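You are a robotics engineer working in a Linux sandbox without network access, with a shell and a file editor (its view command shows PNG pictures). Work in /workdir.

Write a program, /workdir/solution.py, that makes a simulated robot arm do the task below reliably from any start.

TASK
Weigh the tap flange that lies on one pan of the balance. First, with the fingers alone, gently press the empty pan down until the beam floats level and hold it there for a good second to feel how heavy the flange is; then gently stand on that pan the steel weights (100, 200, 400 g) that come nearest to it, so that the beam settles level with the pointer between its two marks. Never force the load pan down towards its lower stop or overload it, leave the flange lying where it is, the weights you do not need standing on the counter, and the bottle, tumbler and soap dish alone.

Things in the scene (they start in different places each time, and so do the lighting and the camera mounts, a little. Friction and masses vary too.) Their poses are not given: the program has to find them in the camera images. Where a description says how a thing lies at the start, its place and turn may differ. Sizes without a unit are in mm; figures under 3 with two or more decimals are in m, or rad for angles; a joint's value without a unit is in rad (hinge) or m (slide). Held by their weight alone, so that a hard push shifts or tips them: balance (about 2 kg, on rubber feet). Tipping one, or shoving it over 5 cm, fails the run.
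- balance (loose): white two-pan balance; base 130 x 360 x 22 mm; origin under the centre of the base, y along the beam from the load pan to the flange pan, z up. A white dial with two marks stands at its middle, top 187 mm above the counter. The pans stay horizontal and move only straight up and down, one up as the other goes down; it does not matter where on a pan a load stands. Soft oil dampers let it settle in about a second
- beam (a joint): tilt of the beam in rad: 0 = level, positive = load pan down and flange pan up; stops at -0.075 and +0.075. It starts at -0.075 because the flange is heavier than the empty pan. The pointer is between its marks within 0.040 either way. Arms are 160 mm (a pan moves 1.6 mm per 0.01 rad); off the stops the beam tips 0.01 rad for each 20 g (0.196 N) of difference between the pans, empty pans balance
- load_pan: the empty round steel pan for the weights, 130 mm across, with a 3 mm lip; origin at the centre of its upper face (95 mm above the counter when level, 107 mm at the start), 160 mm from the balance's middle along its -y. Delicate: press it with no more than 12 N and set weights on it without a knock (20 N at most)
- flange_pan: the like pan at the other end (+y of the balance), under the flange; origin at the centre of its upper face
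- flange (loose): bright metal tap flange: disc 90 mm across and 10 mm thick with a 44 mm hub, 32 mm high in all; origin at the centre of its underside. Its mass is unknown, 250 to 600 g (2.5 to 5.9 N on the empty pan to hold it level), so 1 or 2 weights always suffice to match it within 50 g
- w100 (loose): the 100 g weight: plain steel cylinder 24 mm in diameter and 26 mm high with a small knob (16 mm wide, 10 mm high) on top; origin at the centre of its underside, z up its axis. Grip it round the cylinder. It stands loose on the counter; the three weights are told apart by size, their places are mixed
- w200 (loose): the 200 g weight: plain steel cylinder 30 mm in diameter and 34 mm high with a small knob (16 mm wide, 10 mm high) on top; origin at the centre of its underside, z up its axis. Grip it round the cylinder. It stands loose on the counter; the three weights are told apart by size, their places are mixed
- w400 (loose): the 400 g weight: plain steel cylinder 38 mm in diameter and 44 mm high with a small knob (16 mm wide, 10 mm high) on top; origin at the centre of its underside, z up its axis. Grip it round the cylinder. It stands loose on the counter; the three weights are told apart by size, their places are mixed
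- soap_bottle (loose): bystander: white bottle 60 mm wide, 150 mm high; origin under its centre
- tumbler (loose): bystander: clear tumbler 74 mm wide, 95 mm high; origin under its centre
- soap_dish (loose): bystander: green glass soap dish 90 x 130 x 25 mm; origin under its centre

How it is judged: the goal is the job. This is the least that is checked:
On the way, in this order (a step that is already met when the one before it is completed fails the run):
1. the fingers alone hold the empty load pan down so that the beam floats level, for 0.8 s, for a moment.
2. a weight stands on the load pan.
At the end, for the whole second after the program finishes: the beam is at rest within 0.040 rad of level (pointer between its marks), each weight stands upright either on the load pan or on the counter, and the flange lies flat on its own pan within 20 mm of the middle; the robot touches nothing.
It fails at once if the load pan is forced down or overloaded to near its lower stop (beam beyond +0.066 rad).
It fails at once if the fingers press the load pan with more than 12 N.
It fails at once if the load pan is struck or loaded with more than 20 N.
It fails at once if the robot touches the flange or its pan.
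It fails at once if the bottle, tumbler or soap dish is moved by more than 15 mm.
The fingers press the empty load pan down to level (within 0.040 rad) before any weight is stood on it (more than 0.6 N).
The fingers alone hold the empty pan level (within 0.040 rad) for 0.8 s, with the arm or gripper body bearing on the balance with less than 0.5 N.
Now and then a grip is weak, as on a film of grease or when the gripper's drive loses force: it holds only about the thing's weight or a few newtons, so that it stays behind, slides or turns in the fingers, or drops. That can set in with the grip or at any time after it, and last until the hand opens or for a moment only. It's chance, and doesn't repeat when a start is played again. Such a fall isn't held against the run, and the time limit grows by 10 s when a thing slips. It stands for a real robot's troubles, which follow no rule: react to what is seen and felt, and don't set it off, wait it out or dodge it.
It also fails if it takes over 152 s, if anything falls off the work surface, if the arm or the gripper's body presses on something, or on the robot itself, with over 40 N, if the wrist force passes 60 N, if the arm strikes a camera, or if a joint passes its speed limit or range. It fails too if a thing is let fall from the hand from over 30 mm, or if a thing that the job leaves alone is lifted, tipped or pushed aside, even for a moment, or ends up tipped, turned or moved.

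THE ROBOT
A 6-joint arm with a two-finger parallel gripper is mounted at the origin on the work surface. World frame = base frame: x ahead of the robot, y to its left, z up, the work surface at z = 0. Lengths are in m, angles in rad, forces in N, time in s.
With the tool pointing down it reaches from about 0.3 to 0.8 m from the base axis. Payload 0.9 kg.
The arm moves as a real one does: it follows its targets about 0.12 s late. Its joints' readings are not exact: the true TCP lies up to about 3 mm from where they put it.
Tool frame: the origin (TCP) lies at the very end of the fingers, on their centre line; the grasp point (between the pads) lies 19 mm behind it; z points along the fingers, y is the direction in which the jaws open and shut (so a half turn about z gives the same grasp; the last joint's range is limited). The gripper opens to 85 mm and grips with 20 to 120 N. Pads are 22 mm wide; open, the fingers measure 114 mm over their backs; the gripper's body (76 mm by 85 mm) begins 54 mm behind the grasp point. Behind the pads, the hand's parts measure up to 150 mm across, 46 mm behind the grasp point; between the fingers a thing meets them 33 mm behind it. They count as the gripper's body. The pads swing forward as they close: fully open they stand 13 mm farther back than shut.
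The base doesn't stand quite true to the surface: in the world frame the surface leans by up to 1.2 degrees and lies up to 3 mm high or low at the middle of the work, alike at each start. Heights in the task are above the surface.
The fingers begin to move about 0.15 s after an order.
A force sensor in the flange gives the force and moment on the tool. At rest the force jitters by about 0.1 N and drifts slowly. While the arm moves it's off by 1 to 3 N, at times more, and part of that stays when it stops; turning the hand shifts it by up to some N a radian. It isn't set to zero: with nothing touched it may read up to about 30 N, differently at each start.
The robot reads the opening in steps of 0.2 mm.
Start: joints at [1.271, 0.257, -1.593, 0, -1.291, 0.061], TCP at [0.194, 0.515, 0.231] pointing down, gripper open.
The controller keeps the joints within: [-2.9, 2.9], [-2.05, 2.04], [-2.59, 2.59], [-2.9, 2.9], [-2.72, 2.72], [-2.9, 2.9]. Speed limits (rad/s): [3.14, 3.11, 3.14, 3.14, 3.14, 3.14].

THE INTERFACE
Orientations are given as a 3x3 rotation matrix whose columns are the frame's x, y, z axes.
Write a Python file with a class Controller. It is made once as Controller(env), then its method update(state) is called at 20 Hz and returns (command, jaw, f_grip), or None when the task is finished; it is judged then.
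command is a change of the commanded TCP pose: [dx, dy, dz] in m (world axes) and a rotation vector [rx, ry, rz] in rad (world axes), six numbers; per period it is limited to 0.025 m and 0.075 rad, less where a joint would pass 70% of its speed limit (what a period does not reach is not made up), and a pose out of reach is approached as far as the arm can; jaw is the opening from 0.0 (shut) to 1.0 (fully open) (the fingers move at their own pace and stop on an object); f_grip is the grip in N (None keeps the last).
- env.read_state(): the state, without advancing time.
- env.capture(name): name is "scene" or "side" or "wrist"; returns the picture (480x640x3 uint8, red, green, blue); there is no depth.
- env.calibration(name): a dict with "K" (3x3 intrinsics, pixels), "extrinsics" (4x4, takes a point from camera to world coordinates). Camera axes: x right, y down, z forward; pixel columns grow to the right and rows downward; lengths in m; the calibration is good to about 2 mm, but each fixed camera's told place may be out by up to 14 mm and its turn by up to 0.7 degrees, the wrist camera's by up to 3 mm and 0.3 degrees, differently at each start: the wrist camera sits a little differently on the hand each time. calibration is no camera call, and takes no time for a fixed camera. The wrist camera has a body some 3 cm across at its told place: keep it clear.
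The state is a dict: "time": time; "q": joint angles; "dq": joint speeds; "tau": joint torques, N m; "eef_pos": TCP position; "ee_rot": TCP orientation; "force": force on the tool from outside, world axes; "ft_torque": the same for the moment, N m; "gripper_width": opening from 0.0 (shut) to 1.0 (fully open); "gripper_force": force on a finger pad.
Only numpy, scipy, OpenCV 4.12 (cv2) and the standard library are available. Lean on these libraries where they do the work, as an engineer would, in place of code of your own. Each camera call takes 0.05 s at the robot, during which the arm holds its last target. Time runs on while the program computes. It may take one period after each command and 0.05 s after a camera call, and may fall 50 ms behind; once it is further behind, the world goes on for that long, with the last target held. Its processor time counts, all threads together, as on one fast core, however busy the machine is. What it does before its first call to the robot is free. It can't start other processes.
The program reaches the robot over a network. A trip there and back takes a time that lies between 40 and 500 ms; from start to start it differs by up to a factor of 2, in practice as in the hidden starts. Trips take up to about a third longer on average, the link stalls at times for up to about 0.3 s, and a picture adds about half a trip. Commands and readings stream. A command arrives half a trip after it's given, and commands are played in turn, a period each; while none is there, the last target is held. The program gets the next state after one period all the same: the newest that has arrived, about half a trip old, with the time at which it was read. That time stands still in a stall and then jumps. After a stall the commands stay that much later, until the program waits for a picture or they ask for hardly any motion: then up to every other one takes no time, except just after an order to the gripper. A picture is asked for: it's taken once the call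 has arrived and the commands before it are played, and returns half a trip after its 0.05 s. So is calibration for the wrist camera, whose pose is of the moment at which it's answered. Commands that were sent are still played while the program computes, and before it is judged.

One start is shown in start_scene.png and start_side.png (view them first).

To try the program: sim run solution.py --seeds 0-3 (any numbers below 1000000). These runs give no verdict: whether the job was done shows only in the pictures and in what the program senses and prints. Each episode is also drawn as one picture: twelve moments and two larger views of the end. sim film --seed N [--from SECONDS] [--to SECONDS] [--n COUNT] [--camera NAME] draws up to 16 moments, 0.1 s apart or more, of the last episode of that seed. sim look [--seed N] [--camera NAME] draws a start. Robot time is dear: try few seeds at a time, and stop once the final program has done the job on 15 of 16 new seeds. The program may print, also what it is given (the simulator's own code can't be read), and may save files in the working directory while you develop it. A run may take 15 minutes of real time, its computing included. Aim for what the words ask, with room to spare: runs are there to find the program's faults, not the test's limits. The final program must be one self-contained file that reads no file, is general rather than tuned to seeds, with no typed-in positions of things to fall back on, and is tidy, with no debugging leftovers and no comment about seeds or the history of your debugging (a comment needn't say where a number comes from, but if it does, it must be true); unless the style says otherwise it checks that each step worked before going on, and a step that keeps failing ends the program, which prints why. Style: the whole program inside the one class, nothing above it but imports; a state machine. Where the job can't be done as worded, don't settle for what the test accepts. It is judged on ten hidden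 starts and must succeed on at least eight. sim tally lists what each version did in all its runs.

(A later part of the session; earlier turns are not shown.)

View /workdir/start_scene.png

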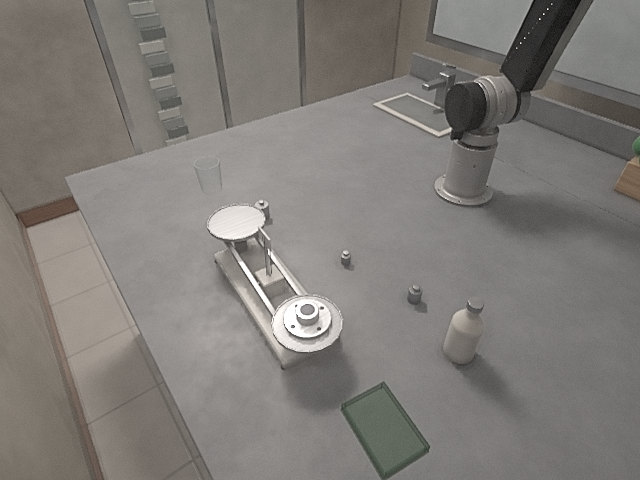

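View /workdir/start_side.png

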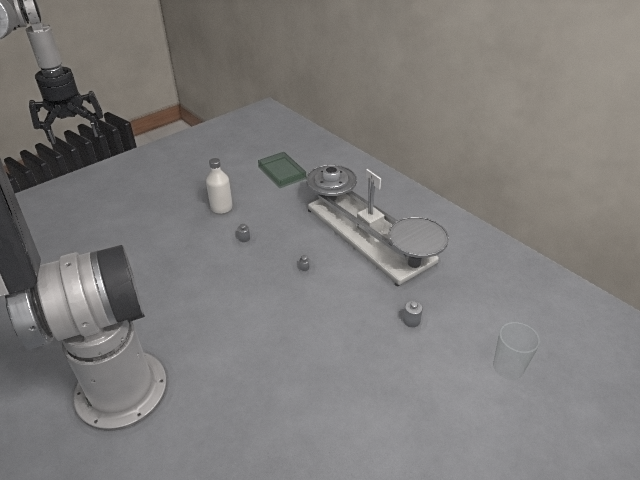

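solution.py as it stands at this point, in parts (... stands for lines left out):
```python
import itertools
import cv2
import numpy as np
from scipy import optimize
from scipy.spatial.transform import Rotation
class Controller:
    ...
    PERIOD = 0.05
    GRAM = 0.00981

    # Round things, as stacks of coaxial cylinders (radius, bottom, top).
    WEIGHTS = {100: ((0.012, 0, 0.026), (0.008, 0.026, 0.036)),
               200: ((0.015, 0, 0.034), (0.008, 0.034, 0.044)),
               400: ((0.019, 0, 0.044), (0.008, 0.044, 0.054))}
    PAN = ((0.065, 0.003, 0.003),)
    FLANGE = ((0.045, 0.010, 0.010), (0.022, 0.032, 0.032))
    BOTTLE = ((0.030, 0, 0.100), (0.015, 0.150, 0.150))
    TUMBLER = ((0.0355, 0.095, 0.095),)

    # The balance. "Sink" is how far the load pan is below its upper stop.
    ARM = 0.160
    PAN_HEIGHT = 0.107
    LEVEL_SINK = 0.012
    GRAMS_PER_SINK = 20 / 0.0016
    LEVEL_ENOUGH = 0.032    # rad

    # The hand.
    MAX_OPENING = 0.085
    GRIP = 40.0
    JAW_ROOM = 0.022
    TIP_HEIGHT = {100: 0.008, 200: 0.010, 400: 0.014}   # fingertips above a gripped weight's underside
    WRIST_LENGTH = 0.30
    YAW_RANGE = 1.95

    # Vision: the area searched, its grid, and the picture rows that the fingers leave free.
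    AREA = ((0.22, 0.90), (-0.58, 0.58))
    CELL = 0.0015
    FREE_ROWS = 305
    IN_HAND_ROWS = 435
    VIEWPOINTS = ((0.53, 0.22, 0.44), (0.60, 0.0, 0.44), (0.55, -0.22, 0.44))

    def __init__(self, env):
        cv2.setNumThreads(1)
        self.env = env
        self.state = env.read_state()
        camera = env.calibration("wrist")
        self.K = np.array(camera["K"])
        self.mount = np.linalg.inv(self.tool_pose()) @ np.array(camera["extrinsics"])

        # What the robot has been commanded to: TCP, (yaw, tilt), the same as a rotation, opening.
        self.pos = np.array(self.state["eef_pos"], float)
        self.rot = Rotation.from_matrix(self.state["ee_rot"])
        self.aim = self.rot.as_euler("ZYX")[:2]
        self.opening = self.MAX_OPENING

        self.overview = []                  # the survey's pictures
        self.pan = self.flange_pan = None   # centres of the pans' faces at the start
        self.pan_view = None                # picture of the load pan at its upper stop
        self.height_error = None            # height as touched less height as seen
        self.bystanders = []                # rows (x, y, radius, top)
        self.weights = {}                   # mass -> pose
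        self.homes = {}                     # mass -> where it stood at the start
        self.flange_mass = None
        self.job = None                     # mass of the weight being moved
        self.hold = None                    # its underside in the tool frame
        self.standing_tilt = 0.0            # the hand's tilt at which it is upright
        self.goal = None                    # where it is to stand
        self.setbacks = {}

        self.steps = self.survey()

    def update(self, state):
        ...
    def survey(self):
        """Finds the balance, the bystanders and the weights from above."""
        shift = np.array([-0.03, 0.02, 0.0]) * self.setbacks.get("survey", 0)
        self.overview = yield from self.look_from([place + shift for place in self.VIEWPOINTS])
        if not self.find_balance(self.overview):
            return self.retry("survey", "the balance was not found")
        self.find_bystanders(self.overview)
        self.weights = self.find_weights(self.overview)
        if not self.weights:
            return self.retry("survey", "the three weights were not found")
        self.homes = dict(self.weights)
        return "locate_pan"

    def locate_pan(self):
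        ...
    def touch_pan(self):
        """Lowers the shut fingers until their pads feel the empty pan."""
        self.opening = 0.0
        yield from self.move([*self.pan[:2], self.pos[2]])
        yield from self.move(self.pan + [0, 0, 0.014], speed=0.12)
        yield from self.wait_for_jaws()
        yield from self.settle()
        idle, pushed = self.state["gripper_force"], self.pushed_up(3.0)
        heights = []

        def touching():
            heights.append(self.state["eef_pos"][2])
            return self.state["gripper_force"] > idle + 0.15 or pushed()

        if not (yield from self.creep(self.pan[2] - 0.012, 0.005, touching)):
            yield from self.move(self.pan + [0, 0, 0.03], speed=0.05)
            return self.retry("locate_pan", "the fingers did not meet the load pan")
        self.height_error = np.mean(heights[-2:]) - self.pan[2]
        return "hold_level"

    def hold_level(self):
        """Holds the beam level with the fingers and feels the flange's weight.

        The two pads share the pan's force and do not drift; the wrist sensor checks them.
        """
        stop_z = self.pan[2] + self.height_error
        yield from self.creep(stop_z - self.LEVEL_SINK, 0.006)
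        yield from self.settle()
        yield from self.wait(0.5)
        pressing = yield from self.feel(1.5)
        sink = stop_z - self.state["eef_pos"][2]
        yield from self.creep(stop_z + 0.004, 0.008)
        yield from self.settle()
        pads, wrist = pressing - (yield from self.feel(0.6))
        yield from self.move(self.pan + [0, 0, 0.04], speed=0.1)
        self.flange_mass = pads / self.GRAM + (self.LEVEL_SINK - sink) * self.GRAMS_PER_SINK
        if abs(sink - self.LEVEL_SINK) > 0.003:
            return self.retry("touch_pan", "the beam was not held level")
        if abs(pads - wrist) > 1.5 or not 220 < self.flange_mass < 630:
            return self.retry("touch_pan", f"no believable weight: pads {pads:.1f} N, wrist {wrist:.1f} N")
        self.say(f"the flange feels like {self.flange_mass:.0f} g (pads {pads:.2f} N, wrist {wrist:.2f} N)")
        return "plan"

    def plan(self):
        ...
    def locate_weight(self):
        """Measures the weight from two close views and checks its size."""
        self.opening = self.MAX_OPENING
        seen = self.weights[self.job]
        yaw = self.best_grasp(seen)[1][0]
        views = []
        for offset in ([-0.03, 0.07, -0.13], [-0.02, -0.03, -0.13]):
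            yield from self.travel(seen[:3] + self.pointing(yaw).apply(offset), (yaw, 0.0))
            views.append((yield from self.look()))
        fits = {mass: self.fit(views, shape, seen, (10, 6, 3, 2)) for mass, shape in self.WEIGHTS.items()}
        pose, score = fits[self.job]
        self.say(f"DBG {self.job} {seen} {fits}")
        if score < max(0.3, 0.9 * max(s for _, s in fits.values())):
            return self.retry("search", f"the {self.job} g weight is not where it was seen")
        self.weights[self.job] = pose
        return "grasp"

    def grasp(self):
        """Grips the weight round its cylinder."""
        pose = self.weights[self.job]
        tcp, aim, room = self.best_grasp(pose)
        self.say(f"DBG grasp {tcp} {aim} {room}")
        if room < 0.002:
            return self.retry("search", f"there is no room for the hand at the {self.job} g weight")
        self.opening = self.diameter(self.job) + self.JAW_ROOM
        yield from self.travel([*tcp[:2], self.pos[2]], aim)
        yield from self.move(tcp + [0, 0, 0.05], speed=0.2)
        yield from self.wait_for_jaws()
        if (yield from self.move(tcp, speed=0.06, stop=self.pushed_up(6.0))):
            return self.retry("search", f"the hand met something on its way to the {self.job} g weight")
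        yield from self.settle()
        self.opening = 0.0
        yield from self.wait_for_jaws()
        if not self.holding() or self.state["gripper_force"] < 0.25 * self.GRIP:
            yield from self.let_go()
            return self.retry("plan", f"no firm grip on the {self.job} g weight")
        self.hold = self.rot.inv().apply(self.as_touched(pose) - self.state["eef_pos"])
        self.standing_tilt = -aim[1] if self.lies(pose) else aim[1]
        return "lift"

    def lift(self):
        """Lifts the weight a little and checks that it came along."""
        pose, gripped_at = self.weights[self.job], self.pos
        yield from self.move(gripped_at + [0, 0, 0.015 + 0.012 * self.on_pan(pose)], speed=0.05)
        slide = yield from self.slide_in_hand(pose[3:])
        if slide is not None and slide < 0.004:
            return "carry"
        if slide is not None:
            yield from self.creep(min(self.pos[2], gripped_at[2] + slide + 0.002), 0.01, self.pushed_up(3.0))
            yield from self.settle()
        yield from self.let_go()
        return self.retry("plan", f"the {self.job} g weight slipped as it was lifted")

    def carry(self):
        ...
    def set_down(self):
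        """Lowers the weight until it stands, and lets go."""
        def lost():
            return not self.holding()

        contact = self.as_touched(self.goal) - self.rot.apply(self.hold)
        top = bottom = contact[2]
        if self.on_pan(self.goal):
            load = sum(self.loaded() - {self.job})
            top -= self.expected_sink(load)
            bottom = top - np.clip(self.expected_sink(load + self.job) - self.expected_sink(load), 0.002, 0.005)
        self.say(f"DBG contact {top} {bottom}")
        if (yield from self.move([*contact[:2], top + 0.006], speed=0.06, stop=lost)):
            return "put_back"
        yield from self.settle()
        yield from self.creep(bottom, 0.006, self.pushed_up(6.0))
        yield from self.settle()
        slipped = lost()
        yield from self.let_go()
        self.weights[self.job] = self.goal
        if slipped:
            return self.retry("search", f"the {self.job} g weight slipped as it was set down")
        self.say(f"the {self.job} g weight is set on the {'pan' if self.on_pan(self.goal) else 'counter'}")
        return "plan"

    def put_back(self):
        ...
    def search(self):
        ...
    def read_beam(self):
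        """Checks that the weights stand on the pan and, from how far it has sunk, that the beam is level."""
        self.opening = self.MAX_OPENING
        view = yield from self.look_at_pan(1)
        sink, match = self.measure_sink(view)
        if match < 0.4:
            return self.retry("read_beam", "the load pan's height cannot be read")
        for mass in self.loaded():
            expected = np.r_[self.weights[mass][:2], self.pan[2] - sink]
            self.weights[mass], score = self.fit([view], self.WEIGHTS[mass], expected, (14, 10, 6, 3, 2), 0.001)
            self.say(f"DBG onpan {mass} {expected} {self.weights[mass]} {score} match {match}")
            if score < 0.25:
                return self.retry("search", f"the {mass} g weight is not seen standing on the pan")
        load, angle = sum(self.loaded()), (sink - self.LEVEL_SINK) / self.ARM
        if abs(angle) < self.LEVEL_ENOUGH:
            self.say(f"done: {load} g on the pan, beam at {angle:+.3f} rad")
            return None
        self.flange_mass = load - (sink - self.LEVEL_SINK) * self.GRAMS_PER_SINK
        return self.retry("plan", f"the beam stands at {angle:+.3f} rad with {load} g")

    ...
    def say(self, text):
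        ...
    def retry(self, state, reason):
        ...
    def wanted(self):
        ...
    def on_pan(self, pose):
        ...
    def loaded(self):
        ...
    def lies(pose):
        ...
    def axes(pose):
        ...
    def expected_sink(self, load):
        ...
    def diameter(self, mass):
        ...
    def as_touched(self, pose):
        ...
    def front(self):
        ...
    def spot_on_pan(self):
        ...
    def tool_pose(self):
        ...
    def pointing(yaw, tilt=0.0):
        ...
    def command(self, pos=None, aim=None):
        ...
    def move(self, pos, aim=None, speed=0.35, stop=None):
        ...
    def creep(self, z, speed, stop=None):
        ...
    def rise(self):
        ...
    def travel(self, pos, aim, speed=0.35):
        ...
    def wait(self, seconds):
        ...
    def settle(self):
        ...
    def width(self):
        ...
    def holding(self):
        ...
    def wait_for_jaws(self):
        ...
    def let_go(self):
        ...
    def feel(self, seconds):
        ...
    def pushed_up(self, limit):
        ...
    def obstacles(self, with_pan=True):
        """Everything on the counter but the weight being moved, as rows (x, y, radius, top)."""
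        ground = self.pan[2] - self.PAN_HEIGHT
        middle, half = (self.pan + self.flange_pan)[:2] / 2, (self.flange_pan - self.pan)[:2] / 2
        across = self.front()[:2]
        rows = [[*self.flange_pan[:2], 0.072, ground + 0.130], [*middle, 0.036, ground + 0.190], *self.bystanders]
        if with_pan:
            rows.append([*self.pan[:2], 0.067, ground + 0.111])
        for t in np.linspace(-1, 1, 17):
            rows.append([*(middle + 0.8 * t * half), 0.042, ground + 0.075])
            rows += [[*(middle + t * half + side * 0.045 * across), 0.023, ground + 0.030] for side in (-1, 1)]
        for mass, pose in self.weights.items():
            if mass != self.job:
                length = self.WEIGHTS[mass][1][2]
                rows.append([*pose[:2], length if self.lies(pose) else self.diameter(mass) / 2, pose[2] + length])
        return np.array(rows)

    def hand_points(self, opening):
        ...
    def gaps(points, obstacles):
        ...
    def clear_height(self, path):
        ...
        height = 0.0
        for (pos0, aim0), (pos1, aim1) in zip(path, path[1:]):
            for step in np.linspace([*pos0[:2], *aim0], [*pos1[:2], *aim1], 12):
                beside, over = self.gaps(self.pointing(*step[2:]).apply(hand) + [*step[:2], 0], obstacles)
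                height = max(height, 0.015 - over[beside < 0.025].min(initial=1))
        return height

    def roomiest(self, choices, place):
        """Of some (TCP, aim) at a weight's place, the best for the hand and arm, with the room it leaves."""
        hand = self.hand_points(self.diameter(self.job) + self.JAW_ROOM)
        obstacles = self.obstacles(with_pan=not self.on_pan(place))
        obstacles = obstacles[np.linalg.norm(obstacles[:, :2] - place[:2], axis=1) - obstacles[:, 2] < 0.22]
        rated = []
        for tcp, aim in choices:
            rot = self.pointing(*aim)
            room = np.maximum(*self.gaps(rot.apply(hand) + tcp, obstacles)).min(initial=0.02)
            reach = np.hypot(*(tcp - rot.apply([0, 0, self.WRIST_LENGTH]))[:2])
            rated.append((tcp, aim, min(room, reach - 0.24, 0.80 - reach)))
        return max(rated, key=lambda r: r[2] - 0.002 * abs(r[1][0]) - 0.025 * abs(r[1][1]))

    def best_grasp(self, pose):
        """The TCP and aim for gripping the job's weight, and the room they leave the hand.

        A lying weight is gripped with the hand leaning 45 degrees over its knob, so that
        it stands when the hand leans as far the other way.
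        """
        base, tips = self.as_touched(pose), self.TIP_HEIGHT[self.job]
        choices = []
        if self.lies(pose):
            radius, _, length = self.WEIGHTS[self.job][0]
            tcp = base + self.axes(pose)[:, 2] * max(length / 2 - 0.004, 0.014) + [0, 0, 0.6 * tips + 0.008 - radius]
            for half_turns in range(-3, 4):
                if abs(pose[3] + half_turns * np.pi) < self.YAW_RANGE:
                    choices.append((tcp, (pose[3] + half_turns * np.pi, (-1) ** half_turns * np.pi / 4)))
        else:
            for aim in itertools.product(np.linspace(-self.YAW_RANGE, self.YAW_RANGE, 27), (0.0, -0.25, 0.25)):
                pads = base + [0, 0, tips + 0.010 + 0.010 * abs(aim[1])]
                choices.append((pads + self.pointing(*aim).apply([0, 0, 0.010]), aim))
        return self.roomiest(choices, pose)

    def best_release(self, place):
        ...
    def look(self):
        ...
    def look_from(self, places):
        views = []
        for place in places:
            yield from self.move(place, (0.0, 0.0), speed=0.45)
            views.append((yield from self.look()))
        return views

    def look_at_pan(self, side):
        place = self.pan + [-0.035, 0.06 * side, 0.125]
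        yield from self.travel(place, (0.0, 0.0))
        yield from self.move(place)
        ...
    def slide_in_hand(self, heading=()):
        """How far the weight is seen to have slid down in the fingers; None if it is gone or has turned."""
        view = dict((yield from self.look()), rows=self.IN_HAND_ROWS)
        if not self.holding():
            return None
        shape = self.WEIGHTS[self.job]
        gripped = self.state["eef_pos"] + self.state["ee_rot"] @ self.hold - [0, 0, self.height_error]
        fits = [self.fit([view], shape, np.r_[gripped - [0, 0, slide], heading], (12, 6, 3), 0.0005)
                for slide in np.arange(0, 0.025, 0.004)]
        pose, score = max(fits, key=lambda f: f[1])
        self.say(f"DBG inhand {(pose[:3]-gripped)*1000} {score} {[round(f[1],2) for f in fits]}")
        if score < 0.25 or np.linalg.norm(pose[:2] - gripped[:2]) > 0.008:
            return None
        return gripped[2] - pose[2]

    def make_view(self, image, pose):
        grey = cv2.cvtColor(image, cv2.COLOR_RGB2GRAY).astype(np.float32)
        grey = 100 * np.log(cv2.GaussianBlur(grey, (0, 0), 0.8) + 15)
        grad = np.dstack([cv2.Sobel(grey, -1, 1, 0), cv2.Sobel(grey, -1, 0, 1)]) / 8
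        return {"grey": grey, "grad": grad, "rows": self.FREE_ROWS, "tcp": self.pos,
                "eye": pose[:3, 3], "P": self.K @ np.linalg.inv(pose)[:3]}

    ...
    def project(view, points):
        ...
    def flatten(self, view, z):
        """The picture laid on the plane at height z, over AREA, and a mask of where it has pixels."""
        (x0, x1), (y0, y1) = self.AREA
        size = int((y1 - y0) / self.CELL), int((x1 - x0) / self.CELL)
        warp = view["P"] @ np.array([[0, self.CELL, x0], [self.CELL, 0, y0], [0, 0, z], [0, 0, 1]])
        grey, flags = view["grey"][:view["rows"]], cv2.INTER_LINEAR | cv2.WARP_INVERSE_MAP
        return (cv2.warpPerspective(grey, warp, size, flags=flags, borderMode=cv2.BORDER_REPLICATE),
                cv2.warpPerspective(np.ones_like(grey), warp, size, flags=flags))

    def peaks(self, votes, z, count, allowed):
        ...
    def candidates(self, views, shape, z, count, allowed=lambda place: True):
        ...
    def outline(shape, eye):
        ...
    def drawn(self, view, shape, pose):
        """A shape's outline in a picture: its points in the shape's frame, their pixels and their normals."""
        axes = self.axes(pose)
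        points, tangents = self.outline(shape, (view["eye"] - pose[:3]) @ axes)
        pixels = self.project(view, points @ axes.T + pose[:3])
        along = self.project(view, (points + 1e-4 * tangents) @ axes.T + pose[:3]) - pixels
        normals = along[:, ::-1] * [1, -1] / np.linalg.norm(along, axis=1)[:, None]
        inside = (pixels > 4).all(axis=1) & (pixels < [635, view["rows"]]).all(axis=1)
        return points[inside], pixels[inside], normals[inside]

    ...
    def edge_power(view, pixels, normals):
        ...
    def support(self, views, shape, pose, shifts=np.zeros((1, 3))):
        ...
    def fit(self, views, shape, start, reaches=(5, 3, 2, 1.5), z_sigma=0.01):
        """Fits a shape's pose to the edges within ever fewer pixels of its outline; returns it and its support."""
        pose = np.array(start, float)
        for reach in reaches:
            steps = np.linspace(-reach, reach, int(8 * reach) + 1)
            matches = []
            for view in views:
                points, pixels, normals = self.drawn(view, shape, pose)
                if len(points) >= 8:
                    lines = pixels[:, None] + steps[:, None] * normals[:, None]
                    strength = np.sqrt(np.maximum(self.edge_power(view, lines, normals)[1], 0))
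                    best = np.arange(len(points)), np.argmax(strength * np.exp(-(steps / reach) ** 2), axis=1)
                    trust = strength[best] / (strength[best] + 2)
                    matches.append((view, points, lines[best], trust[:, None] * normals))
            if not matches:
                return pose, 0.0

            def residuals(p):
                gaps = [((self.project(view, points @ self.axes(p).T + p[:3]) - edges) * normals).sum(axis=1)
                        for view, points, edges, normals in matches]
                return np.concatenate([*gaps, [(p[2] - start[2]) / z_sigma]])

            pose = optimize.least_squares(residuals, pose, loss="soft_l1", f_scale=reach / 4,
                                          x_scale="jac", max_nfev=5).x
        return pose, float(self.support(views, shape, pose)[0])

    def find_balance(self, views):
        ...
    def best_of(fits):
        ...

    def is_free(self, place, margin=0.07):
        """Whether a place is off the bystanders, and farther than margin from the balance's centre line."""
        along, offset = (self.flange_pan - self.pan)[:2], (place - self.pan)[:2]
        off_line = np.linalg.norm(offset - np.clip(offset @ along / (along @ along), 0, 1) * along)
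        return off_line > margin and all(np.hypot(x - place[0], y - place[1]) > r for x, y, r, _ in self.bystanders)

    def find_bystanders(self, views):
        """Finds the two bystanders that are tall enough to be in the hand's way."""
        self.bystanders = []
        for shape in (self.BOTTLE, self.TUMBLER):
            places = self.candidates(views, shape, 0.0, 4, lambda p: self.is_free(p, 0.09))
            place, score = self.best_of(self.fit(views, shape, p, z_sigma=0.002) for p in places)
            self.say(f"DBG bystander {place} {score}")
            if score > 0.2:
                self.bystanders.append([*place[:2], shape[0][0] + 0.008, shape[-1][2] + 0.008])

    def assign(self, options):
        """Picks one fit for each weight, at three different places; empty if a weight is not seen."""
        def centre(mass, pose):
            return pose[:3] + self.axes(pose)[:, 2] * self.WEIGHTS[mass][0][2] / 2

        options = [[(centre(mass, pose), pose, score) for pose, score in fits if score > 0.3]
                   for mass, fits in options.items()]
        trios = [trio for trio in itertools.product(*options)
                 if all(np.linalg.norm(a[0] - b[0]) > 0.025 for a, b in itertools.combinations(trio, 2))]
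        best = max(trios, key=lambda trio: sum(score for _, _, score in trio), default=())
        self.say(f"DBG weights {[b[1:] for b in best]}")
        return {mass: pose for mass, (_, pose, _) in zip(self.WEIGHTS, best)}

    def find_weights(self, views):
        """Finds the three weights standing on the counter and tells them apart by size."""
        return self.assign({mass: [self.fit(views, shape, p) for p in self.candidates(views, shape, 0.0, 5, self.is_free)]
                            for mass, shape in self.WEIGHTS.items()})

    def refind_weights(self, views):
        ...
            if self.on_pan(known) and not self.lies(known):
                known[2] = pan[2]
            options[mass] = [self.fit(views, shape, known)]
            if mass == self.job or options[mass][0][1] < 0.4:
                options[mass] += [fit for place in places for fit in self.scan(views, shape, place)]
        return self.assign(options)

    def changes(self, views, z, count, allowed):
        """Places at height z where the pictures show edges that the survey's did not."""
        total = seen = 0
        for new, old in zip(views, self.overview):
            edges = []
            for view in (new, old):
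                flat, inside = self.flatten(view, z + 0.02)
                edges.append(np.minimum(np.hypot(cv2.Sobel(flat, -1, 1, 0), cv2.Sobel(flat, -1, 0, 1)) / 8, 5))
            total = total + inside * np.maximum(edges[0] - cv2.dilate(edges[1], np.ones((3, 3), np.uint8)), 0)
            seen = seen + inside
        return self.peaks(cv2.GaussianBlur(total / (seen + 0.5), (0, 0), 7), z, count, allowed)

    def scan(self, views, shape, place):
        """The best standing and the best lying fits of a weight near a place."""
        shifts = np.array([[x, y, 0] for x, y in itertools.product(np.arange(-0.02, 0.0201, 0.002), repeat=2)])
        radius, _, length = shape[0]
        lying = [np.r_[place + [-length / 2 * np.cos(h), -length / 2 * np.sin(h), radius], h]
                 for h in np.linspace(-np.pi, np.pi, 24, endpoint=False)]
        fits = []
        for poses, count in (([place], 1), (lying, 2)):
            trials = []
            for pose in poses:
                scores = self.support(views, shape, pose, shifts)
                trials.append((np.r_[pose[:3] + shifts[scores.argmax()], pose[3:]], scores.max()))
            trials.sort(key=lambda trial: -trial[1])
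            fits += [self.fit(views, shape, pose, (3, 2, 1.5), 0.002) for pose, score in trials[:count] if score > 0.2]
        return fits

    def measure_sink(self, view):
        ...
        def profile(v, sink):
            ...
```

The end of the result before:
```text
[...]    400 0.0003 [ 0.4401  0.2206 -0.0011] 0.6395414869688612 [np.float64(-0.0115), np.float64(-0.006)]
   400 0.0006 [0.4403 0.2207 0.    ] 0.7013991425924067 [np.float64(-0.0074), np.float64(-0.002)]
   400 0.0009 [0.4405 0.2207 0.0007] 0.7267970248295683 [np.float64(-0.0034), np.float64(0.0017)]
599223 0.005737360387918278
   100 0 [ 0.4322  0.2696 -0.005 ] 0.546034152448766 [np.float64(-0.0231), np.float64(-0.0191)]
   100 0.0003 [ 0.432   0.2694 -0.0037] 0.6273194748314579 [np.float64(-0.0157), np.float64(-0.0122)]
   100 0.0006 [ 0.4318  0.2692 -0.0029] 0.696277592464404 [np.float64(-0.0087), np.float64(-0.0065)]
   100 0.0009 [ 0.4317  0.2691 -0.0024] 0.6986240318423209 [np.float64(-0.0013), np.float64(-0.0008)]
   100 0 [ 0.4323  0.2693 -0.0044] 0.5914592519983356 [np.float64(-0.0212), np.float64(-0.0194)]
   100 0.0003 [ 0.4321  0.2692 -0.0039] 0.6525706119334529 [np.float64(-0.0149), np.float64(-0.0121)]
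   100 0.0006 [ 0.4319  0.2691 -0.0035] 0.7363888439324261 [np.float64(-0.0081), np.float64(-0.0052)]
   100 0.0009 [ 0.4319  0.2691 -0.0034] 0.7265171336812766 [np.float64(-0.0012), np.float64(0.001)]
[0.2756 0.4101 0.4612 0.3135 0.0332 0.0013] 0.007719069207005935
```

```bash
cd /workdir; cat > ed1.py <<'E'
s=open('solution.py').read()
def R(a,b,n=1):
    global s
    assert s.count(a)==n,(s.count(a),a); s=s.replace(a,b)
R('''    PAN = ((0.065''','''    BEVEL = 0.0008          # by this much a weight's rims look smaller than its radius
    PAN = ((0.065''')
R('''    WRIST_LENGTH = 0.30
    YAW_RANGE = 1.95
''','''    YAW_RANGE = 1.95

    # The arm: shoulder height, upper arm, forearm, wrist to TCP.
    SHOULDER, UPPER_ARM, FOREARM, WRIST = 0.276, 0.410, 0.461, 0.314
''')
R('''    # Vision: the area searched, its grid, and the picture rows that the fingers leave free.
''','''    # Vision: the area searched, its grid, and the TCP positions from which it is seen.
''')
R('''    FREE_ROWS = 305
    IN_HAND_ROWS = 435
''','')
R('''np.array(camera["extrinsics"])
''','''np.array(camera["extrinsics"])
        self.past_fingers, self.past_palm = self.hand_masks()
        self.shapes = {mass: [(r - self.BEVEL, low, high) for r, low, high in shape]
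                       for mass, shape in self.WEIGHTS.items()}
''')
R('''        self.hold = None                    # its underside''','''        self.close_up = None                # its pose as seen from close by
        self.hold = None                    # its underside''')
R('self.pushed_up(3.0)\n        heights','self.pushed_up(5.0)\n        heights')
R('abs(pads - wrist) > 1.5','abs(pads - wrist) > 2.0')
R('''        yaw = self.best_grasp(seen)[1][0]
''','''        yaw = self.best_grasp(seen)[1][0]
''')
R('''            views.append((yield from self.look()))
        fits = {mass: self.fit(views, shape, seen, (10, 6, 3, 2)) for mass, shape in self.WEIGHTS.items()}
        pose, score = fits[self.job]
        self.say(f"DBG {self.job} {seen} {fits}")
        if score < max(0.3, 0.9 * max(s for _, s in fits.values())):
            return self.retry("search", f"the {self.job} g weight is not where it was seen")
        self.weights[self.job] = pose
''','''            view = yield from self.look()
            views.append(view if self.on_pan(seen) else self.behind_tall_things(view))
        fits = {mass: self.refit(views, shape, seen) for mass, shape in self.shapes.items()}
        self.close_up, score = fits[self.job]
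        self.say(f"DBG {self.job} {seen} {fits}")
        if score < max(0.3, 0.9 * self.best_of(fits.values())[1]):
            self.ruled_out.append((self.job, seen))
            return self.retry("search", f"the {self.job} g weight is not where it was seen")
''')
R('''        self.flange_mass = None
''','''        self.ruled_out = []                 # (mass, pose) that a closer look proved wrong
        self.flange_mass = None
''')
R('''        pose = self.weights[self.job]
        tcp, aim, room = self.best_grasp(pose)''','''        pose = self.close_up
        tcp, aim, room = self.best_grasp(pose)''')
R('if room < 0.002:','if room < 0.003:')
R('pose, gripped_at = self.weights[self.job], self.pos','pose, gripped_at = self.close_up, self.pos')
R('''        top = bottom = contact[2]
        if self.on_pan(self.goal):
            load = sum(self.loaded() - {self.job})
            top -= self.expected_sink(load)
            bottom = top - np.clip(self.expected_sink(load + self.job) - self.expected_sink(load), 0.002, 0.005)
        self.say(f"DBG contact {top} {bottom}")
        if (yield from self.move([*contact[:2], top + 0.006], speed=0.06, stop=lost)):
            return "put_back"
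        yield from self.settle()
        yield from self.creep(bottom, 0.006, self.pushed_up(6.0))
''','''        sinks = False
        if self.on_pan(self.goal):
            load = sum(self.loaded() - {self.job})
            contact[2] -= self.expected_sink(load)
            sinks = self.expected_sink(load + self.job) > self.expected_sink(load) + 0.005
        self.say(f"DBG contact {contact} {sinks}")
        if (yield from self.move(contact + [0, 0, 0.005], speed=0.06, stop=lost)):
            return "put_back"
        yield from self.settle()
        if sinks:
            yield from self.creep(contact[2] - 0.007, 0.006, self.pushed_up(6.5))
        else:
            yield from self.creep(contact[2] - 0.004, 0.004, self.pushed_up(1.5))
''')
R('''        """Lowers the weight until it stands, and lets go."""''','''        """Lowers the weight until it stands, follows the pan down a little if it gives way, and lets go."""''')
R('self.fit([view], self.WEIGHTS[mass], expected, (14, 10, 6, 3, 2), 0.001)','self.refit([view], self.shapes[mass], expected)')
R('''    def roomiest(self, choices, place):
        """Of some (TCP, aim) at a weight's place, the best for the hand and arm, with the room it leaves."""
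''','''    def reachable(self, tcp, rot):
        """Whether the arm reaches a pose with its elbow within range and its wrist well bent."""
        fingers = rot.apply([0, 0, 1])
        wrist = tcp - self.WRIST * fingers
        out, up = np.hypot(*wrist[:2]), wrist[2] - self.SHOULDER
        span = np.hypot(out, up)
        if not 0.27 < span < 0.84:
            return False
        at_wrist = np.arccos((span ** 2 + self.FOREARM ** 2 - self.UPPER_ARM ** 2) / (2 * span * self.FOREARM))
        slope = np.arctan2(up, out) - at_wrist
        return fingers[:2] @ wrist[:2] / out * np.sin(slope) - fingers[2] * np.cos(slope) > 0.25

    def roomiest(self, choices, place, shift=(0, 0)):
        """Of some (TCP, aim) at a weight's place, the best for the hand, with the room it leaves.

        shift moves the obstacles by the difference between the far and the close views.
        """
''')
R('''        rated = []
        for tcp, aim in choices:
            rot = self.pointing(*aim)
            room = np.maximum(*self.gaps(rot.apply(hand) + tcp, obstacles)).min(initial=0.02)
            reach = np.hypot(*(tcp - rot.apply([0, 0, self.WRIST_LENGTH]))[:2])
            rated.append((tcp, aim, min(room, reach - 0.24, 0.80 - reach)))
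        return max(rated, key=lambda r: r[2] - 0.002 * abs(r[1][0]) - 0.025 * abs(r[1][1]))
''','''        obstacles[:, :2] += shift
        rated = []
        for tcp, aim in choices:
            rot = self.pointing(*aim)
            points = rot.apply(hand) + tcp
            room = np.maximum(*self.gaps(points[points[:, 2] < obstacles[:, 3].max(initial=0) + 0.02], obstacles))
            rated.append((tcp, aim, room.min(initial=0.02) if self.reachable(tcp, rot) else -1.0))
        return max(rated, key=lambda r: r[2] - 0.0015 * abs(r[1][0]) - 0.015 * abs(r[1][1]))
''')
R('''            for aim in itertools.product(np.linspace(-self.YAW_RANGE, self.YAW_RANGE, 27), (0.0, -0.25, 0.25)):
                pads = base + [0, 0, tips + 0.010 + 0.010 * abs(aim[1])]''','''            for aim in itertools.product(np.linspace(-self.YAW_RANGE, self.YAW_RANGE, 21), np.linspace(-0.5, 0.5, 5)):
                pads = base + [0, 0, tips + 0.010 + 0.008 * abs(aim[1])]''')
R('return self.roomiest(choices, pose)','return self.roomiest(choices, pose, pose[:2] - self.weights[self.job][:2])')
R('rows=self.IN_HAND_ROWS','mask=self.past_palm')
R('''        shape = self.WEIGHTS[self.job]
        gripped''','''        shape = self.shapes[self.job]
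        gripped''')
R('''"rows": self.FREE_ROWS, "tcp": self.pos,
                "eye": pose[:3, 3], "P": self.K @ np.linalg.inv(pose)[:3]}
''','''"mask": self.past_fingers, "tcp": self.pos,
                "eye": pose[:3, 3], "P": self.K @ np.linalg.inv(pose)[:3]}

    def hand_masks(self):
        """The pixels that the open fingers leave free, and those that the palm leaves free."""
        view = {"P": self.K @ np.linalg.inv(self.mount)[:3]}
        tips = self.project(view, np.array([[0.012, -0.040, -0.012], [0.012, 0.040, -0.012]])).astype(int)
        palm = int(self.project(view, np.array([0.0, 0.0, -0.055]))[1])
        past_palm = np.zeros((480, 640), np.uint8)
        past_palm[4:palm, 4:-4] = 1
        past_fingers = past_palm.copy()
        past_fingers[tips[0, 1]:, :tips[0, 0]] = past_fingers[tips[1, 1]:, tips[1, 0]:] = 0
        return past_fingers, past_palm

    def behind_tall_things(self, view):
        """The view without the pixels where the pans or the bottle hide the counter."""
        mask = view["mask"].copy()
        a = np.linspace(0, 2 * np.pi, 24)
        ring = np.c_[np.cos(a), np.sin(a), 0 * a]
        solids = [self.pan + 0.068 * ring, self.flange_pan + 0.068 * ring]
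        if self.bottle is not None:
            sections = (0.031, 0.0), (0.031, 0.11), (0.019, 0.152)
            solids.append(np.vstack([self.bottle + r * ring + [0, 0, z] for r, z in sections]))
        for points in solids:
            if (points @ view["P"][2, :3] + view["P"][2, 3]).min() > 0.02:
                cv2.fillConvexPoly(mask, cv2.convexHull(self.project(view, points).astype(np.int32)), 0)
        return dict(view, mask=mask)
''')
R('''        grey, flags = view["grey"][:view["rows"]], cv2.INTER_LINEAR | cv2.WARP_INVERSE_MAP
        return (cv2.warpPerspective(grey, warp, size, flags=flags, borderMode=cv2.BORDER_REPLICATE),
                cv2.warpPerspective(np.ones_like(grey), warp, size, flags=flags))
''','''        return [cv2.warpPerspective(image, warp, size, flags=cv2.INTER_LINEAR | cv2.WARP_INVERSE_MAP)
                for image in (view["grey"], view["mask"].astype(np.float32))]
''')
R('''        inside = (pixels > 4).all(axis=1) & (pixels < [635, view["rows"]]).all(axis=1)
''','''        cols, rows = np.clip(pixels, 0, [639, 479]).astype(int).T
        inside = view["mask"][rows, cols] > 0
''')
R('''        """Fits a shape's pose to the edges within ever fewer pixels of its outline; returns it and its support."""''',
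'''        """Fits a shape's pose to the edges within ever fewer pixels of its outline.

        Returns the pose and a score: its support, lessened if it has strayed from the expected height.
        """''')
R('''        return pose, float(self.support(views, shape, pose)[0])
''','''        return pose, float(self.support(views, shape, pose)[0] * np.exp(-((pose[2] - start[2]) / 0.02) ** 2))

    def shifted(self, views, shape, pose, span, step):
        """The best supported of the pose's horizontal shifts by up to span, and its support."""
        offsets = np.arange(-span, span + step / 2, step)
        shifts = np.array([[x, y, 0] for x, y in itertools.product(offsets, offsets)])
        scores = self.support(views, shape, pose, shifts)
        return np.r_[pose[:3] + shifts[scores.argmax()], pose[3:]], scores.max()

    def refit(self, views, shape, pose):
        """Fits a shape that is known to be within about a centimetre of pose."""
        return self.fit(views, shape, self.shifted(views, shape, pose, 0.012, 0.001)[0], (5, 3, 2), 0.003)
''')
R('''        return off_line > margin and all(np.hypot(x - place[0], y - place[1]) > r for x, y, r, _ in self.bystanders)
''','''        bystanders = [p for p in (self.bottle, self.tumbler) if p is not None]
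        return off_line > margin and all(np.linalg.norm((p - place)[:2]) > 0.04 for p in bystanders)
''')
a=s.index('    def find_bystanders'); b=s.index('    def assign')
s=s[:a]+'''    def find_bystander(self, views, shape):
        places = self.candidates(views, shape, 0.0, 4, lambda p: self.is_free(p, 0.09))
        place, score = self.best_of(self.fit(views, shape, p, z_sigma=0.002) for p in places)
        self.say(f"DBG bystander {place} {score}")
        return place if score > 0.25 else None

'''+s[b:]
R('''        self.find_bystanders(self.overview)
        self.weights = self.find_weights(self.overview)
''','''        self.bottle = self.tumbler = None
        self.bottle = self.find_bystander(self.overview, self.BOTTLE)
        self.tumbler = self.find_bystander(self.overview, self.TUMBLER)
        views = [self.behind_tall_things(view) for view in self.overview]
        self.weights = self.assign({mass: self.standing_fits(views, mass) for mass in self.WEIGHTS})
''')
R('''        self.bystanders = []                # rows (x, y, radius, top)
''','''        self.bottle = self.tumbler = None   # the bystanders tall enough to be in the hand's way
''')
R('''ground + 0.190], *self.bystanders]
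''','''ground + 0.190]]
        if self.bottle is not None:
            rows += [[*self.bottle[:2], 0.032, ground + 0.130], [*self.bottle[:2], 0.022, ground + 0.154]]
        if self.tumbler is not None:
            rows.append([*self.tumbler[:2], 0.040, ground + 0.099])
''')
R('''        options = [[(centre(mass, pose), pose, score) for pose, score in fits if score > 0.3]
                   for mass, fits in options.items()]
''','''        def believed(mass, pose, score):
            return score > 0.3 and not any(m == mass and len(p) == len(pose) and np.linalg.norm((p - pose)[:3]) < 0.008
                                           for m, p in self.ruled_out)

        options = [[(centre(mass, pose), pose, score) for pose, score in fits if believed(mass, pose, score)]
                   for mass, fits in options.items()]
''')
a=s.index('    def find_weights'); b=s.index('    def changes')
s=s[:a]+'''    def standing_fits(self, views, mass):
        """Fits of a weight standing on the counter, at its most likely places."""
        shape = self.shapes[mass]
        return [self.fit(views, shape, self.shifted(views, shape, place, 0.006, 0.0015)[0], (3, 2, 1.5), 0.003)
                for place in self.candidates(views, shape, 0.0, 5, self.is_free)]

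    def refind_weights(self, views):
        """Finds the weights standing or lying, on the counter or on the pan."""
        pan = self.pan - [0, 0, self.measure_sink(views[-1])[0]]
        counter = [self.behind_tall_things(view) for view in views]
        ground = np.median([home[2] for home in self.homes.values()])
        places = [(counter, place) for place in self.changes(counter, ground, 3, self.is_free)]
        places += [(views, place) for place in self.changes(views, pan[2], 2, lambda p: np.linalg.norm(p - pan) < 0.055)]
        options = {}
        for mass, shape in self.shapes.items():
            known = self.weights[mass]
            if self.on_pan(known) and not self.lies(known):
                options[mass] = [self.refit(views, shape, np.r_[known[:2], pan[2]])]
            else:
                options[mass] = self.standing_fits(counter, mass)
            if mass == self.job or self.best_of(options[mass])[1] < 0.45:
                options[mass] += [fit for seen_in, place in places for fit in self.scan(seen_in, shape, place)]
        return self.assign(options)

'''+s[b:]
a=s.index('        shifts = np.array([[x, y, 0] for x, y in itertools.product(np.arange(-0.02'); b=s.index('        radius, _, length = shape[0]')
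s=s[:a]+s[b:]
a=s.index('            trials = []'); b=s.index('            fits += [self.fit(views, shape, pose, (3, 2, 1.5), 0.002)')
s=s[:a]+'''            trials = sorted((self.shifted(views, shape, pose, 0.02, 0.002) for pose in poses), key=lambda t: -t[1])
'''+s[b:]
open('solution.py','w').write(s)
E
python3 ed1.py; cat > t3.py <<'E'
import pickle,glob,time,cv2,numpy as np
from solution import Controller as C
np.set_printoptions(precision=4,suppress=True,linewidth=220)
class Env:
    def __init__(s,st,K,E): s.st,s.K,s.E=st,K,E
    def read_state(s): return s.st
    def calibration(s,n): return dict(K=s.K,extrinsics=s.E)
def sets():
    for f in sorted(glob.glob('d/sv_*')):
        L,_=pickle.load(open(f,'rb')); yield f,L[2][2]['K'],[dict(im=l[1],pose=l[2]['extrinsics'],st=l[3]) for l in L[2:]]
    for f in sorted(glob.glob('d/r_*')):
        D=pickle.load(open(f,'rb')); yield f,D['K'],D['shots'][:3]
if __name__=='__main__':
  for f,K,S in sets():
    c=C(Env(S[0]['st'],K,S[0]['pose'])); print(f)
    V=[c.make_view(s['im'],s['pose']) for s in S]
    def lf(p):
        return V
        yield
    c.look_from=lf; t=time.process_time(); print(' ',list(c.survey()),c.pan,round(time.process_time()-t,2))
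    c.height_error=0
    for m in c.weights:
        c.job=m; t=time.process_time(); g=c.best_grasp(c.weights[m]); print('    ',m,np.array(g[1]),round(g[2],4),round(time.process_time()-t,2))
  cv2.imwrite('m.png',np.hstack([s['im']//2+c.behind_tall_things(v)['mask'][...,None]*(s['im']//2) for s,v in zip(S,V)]))
E
python3 t3.py
```

View /workdir/m.png

```text
d/sv_108838696.pkl
   4.0 s  DBG bystander [ 0.4379  0.374  -0.0047] 0.48812316458856464
   4.0 s  DBG bystander [ 0.5701 -0.3961 -0.002 ] 0.5376078658855583
   4.0 s  DBG weights [(array([ 0.4235, -0.0463, -0.0037]), 0.5582758971321428), (array([ 0.5409,  0.1582, -0.002 ]), 0.5395725485234534), (array([ 0.4069, -0.1678, -0.0032]), 0.654777152351527)]
  [] [ 0.6392 -0.1989  0.1034] 1.56
     100 [0. 0.] 0.02 0.02
     200 [0.585 0.   ] 0.02 0.02
     400 [0. 0.] 0.02 0.01
d/sv_111485614.pkl
   4.8 s  DBG bystander [ 0.5592  0.3036 -0.0039] 0.38404228848999744
   4.8 s  DBG bystander [ 0.5858 -0.4677 -0.0037] 0.5827887315288971
   4.8 s  DBG weights [(array([ 0.4067,  0.2495, -0.001 ]), 0.49489953002224557), (array([ 0.4131, -0.1523, -0.0008]), 0.5594746774857421), (array([ 0.5216, -0.2462, -0.0009]), 0.6910427591662058)]
  [] [ 0.615  -0.1669  0.1069] 1.53
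     100 [0. 0.] 0.02 0.01
     200 [0. 0.] 0.02 0.02
     400 [ 0.39 -0.25] 0.02 0.02
d/sv_112505788.pkl
   4.0 s  DBG bystander [0.4183 0.3769 0.0031] 0.450907336063412
   4.0 s  DBG bystander [ 0.6279 -0.3996 -0.0049] 0.5297428078073644
   4.0 s  DBG weights [(array([ 0.4794, -0.1251, -0.0015]), 0.503423083701094), (array([0.4119, 0.14  , 0.0006]), 0.4626087189236801), (array([ 0.4206, -0.054 , -0.0008]), 0.5651859594924701)]
  [] [ 0.6813 -0.1463  0.1091] 1.54
     100 [0. 0.] 0.02 0.02
     200 [0. 0.] 0.02 0.02
     400 [0. 0.] 0.02 0.02
d/sv_117273727.pkl
   4.4 s  DBG bystander [0.5053 0.3613 0.0021] 0.48480125621733156
   4.4 s  DBG bystander [ 0.5694 -0.3989  0.0092] 0.3300536540376126
   4.4 s  DBG weights [(array([ 0.4283, -0.1093, -0.0002]), 0.5874912547151256), (array([ 0.4502, -0.3242, -0.0021]), 0.7076019600930432), (array([0.4088, 0.1274, 0.0009]), 0.6524909810193176)]
  [] [ 0.6575 -0.1965  0.1084] 1.52
     100 [0. 0.] 0.02 0.02
     200 [0. 0.] 0.02 0.01
     400 [0. 0.] 0.02 0.01
d/sv_118407429.pkl
   4.1 s  DBG bystander [0.5026 0.3846 0.0009] 0.49946396907140506
   4.1 s  DBG bystander [ 0.5892 -0.4041 -0.0022] 0.5699961742452088
   4.1 s  DBG weights [(array([0.3958, 0.1576, 0.0035]), 0.5568767314374198), (array([ 0.5229, -0.3482,  0.0022]), 0.5216240286213236), (array([0.4879, 0.0376, 0.002 ]), 0.6526345549269672)]
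  [] [ 0.6318 -0.2149  0.1087] 1.5
     100 [0. 0.] 0.02 0.01
     200 [-0.585 -0.25 ] 0.02 0.01
     400 [-0.39  0.  ] 0.02 0.03
d/sv_124836760.pkl
   4.1 s  DBG bystander [0.5521 0.3537 0.0002] 0.38203423019058513
   4.1 s  DBG bystander [ 0.6784 -0.4236 -0.0018] 0.5458014413942319
   4.1 s  DBG weights [(array([ 0.4929, -0.3528,  0.0007]), 0.6598815056426297), (array([0.5176, 0.056 , 0.0006]), 0.6169193874682566), (array([ 0.5073, -0.0976, -0.0001]), 0.6431017227835616)]
  [] [ 0.6762 -0.142   0.1097] 1.5
     100 [0. 0.] 0.02 0.01
     200 [0. 0.] 0.02 0.04
     400 [0. 0.] 0.02 0.03
d/r_090538.pkl
   3.2 s  DBG bystander [ 0.5058  0.3516 -0.0006] 0.5032381818176297
   3.2 s  DBG bystander [ 0.5828 -0.4184 -0.0005] 0.4164245937174111
   3.2 s  DBG weights [(array([ 0.4629, -0.1786, -0.0002]), 0.5702781855313198), (array([ 0.5133, -0.0416,  0.0004]), 0.6345848542850556), (array([0.4717, 0.1458, 0.0013]), 0.6582818449890125)]
  [] [ 0.6154 -0.0921  0.1079] 1.54
     100 [0. 0.] 0.02 0.01
     200 [-0.195 -0.25 ] 0.0191 0.04
     400 [0. 0.] 0.02 0.04
d/r_225873.pkl
   3.7 s  DBG bystander [0.4145 0.4126 0.0049] 0.5223421157234819
   3.7 s  DBG bystander [ 0.5992 -0.4389  0.0063] 0.411871125267895
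   3.7 s  DBG weights [(array([ 0.4923, -0.2215, -0.0006]), 0.48068346753883023), (array([0.5017, 0.1738, 0.0029]), 0.5626262501702256), (array([ 0.4455, -0.0288,  0.0008]), 0.5361835376518397)]
  [] [ 0.6365 -0.1331  0.1099] 1.58
     100 [-0.195  0.   ] 0.02 0.02
     200 [-0.585  0.   ] 0.02 0.03
     400 [0. 0.] 0.02 0.03
d/r_440576.pkl
   3.3 s  DBG bystander [ 0.4886  0.3921 -0.0027] 0.3853978184209908
   3.3 s  DBG bystander [ 0.6548 -0.4206  0.0113] 0.3121647562875413
   3.3 s  DBG weights [(array([ 0.4271,  0.0127, -0.0006]), 0.47307104808444617), (array([ 0.5123, -0.1954, -0.0004]), 0.6755678367714235), (array([0.443 , 0.2208, 0.0006]), 0.5982042025177594)]
  [] [ 0.5301 -0.077   0.1071] 1.59
     100 [-0.39  0.  ] 0.0173 0.04
     200 [ 1.17 -0.25] 0.02 0.01
     400 [ 0.   -0.25] 0.02 0.03
d/r_476632.pkl
   3.2 s  DBG bystander [0.4196 0.3747 0.0088] 0.40842424274647887
   3.2 s  DBG bystander [ 0.6294 -0.3989 -0.0036] 0.5555311420919331
   3.2 s  DBG weights [(array([ 0.4796, -0.1247, -0.0007]), 0.4851742868219201), (array([0.4132, 0.139 , 0.0015]), 0.4533084324532706), (array([ 0.4194, -0.0547, -0.0009]), 0.5370099618445947)]
  [] [ 0.6803 -0.1478  0.1065] 1.6
     100 [0. 0.] 0.02 0.03
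     200 [0. 0.] 0.02 0.02
     400 [0. 0.] 0.02 0.02
d/r_599223.pkl
   3.8 s  DBG bystander [ 0.463   0.3243 -0.0017] 0.5161138763547888
   3.8 s  DBG bystander [ 0.5907 -0.4272 -0.0021] 0.537131662146495
   3.8 s  DBG weights [(array([ 0.4308,  0.2616, -0.001 ]), 0.48646426181886343), (array([ 0.4004, -0.1501, -0.002 ]), 0.5576838199123265), (array([ 0.551 , -0.2264, -0.0025]), 0.7156742225121856)]
  [] [ 0.5995 -0.0451  0.1041] 1.59
     100 [ 1.365 -0.5  ] 0.0194 0.02
     200 [0. 0.] 0.02 0.01
     400 [0. 0.] 0.02 0.01
d/r_634456.pkl
   3.7 s  DBG bystander [ 0.4588  0.3286 -0.0027] 0.37238326039471736
   3.7 s  DBG bystander [ 0.6487 -0.3852 -0.0014] 0.6506429865768202
   3.7 s  DBG weights [(array([ 0.3934, -0.2975, -0.0002]), 0.5852339301834804), (array([ 0.4757, -0.153 , -0.0035]), 0.37781566147424434), (array([ 0.4326,  0.143 , -0.0013]), 0.5898657620125255)]
  [] [ 0.5583 -0.0801  0.1056] 1.51
     100 [0. 0.] 0.02 0.01
     200 [ 0.78 -0.25] 0.0193 0.02
     400 [0. 0.] 0.02 0.04
```

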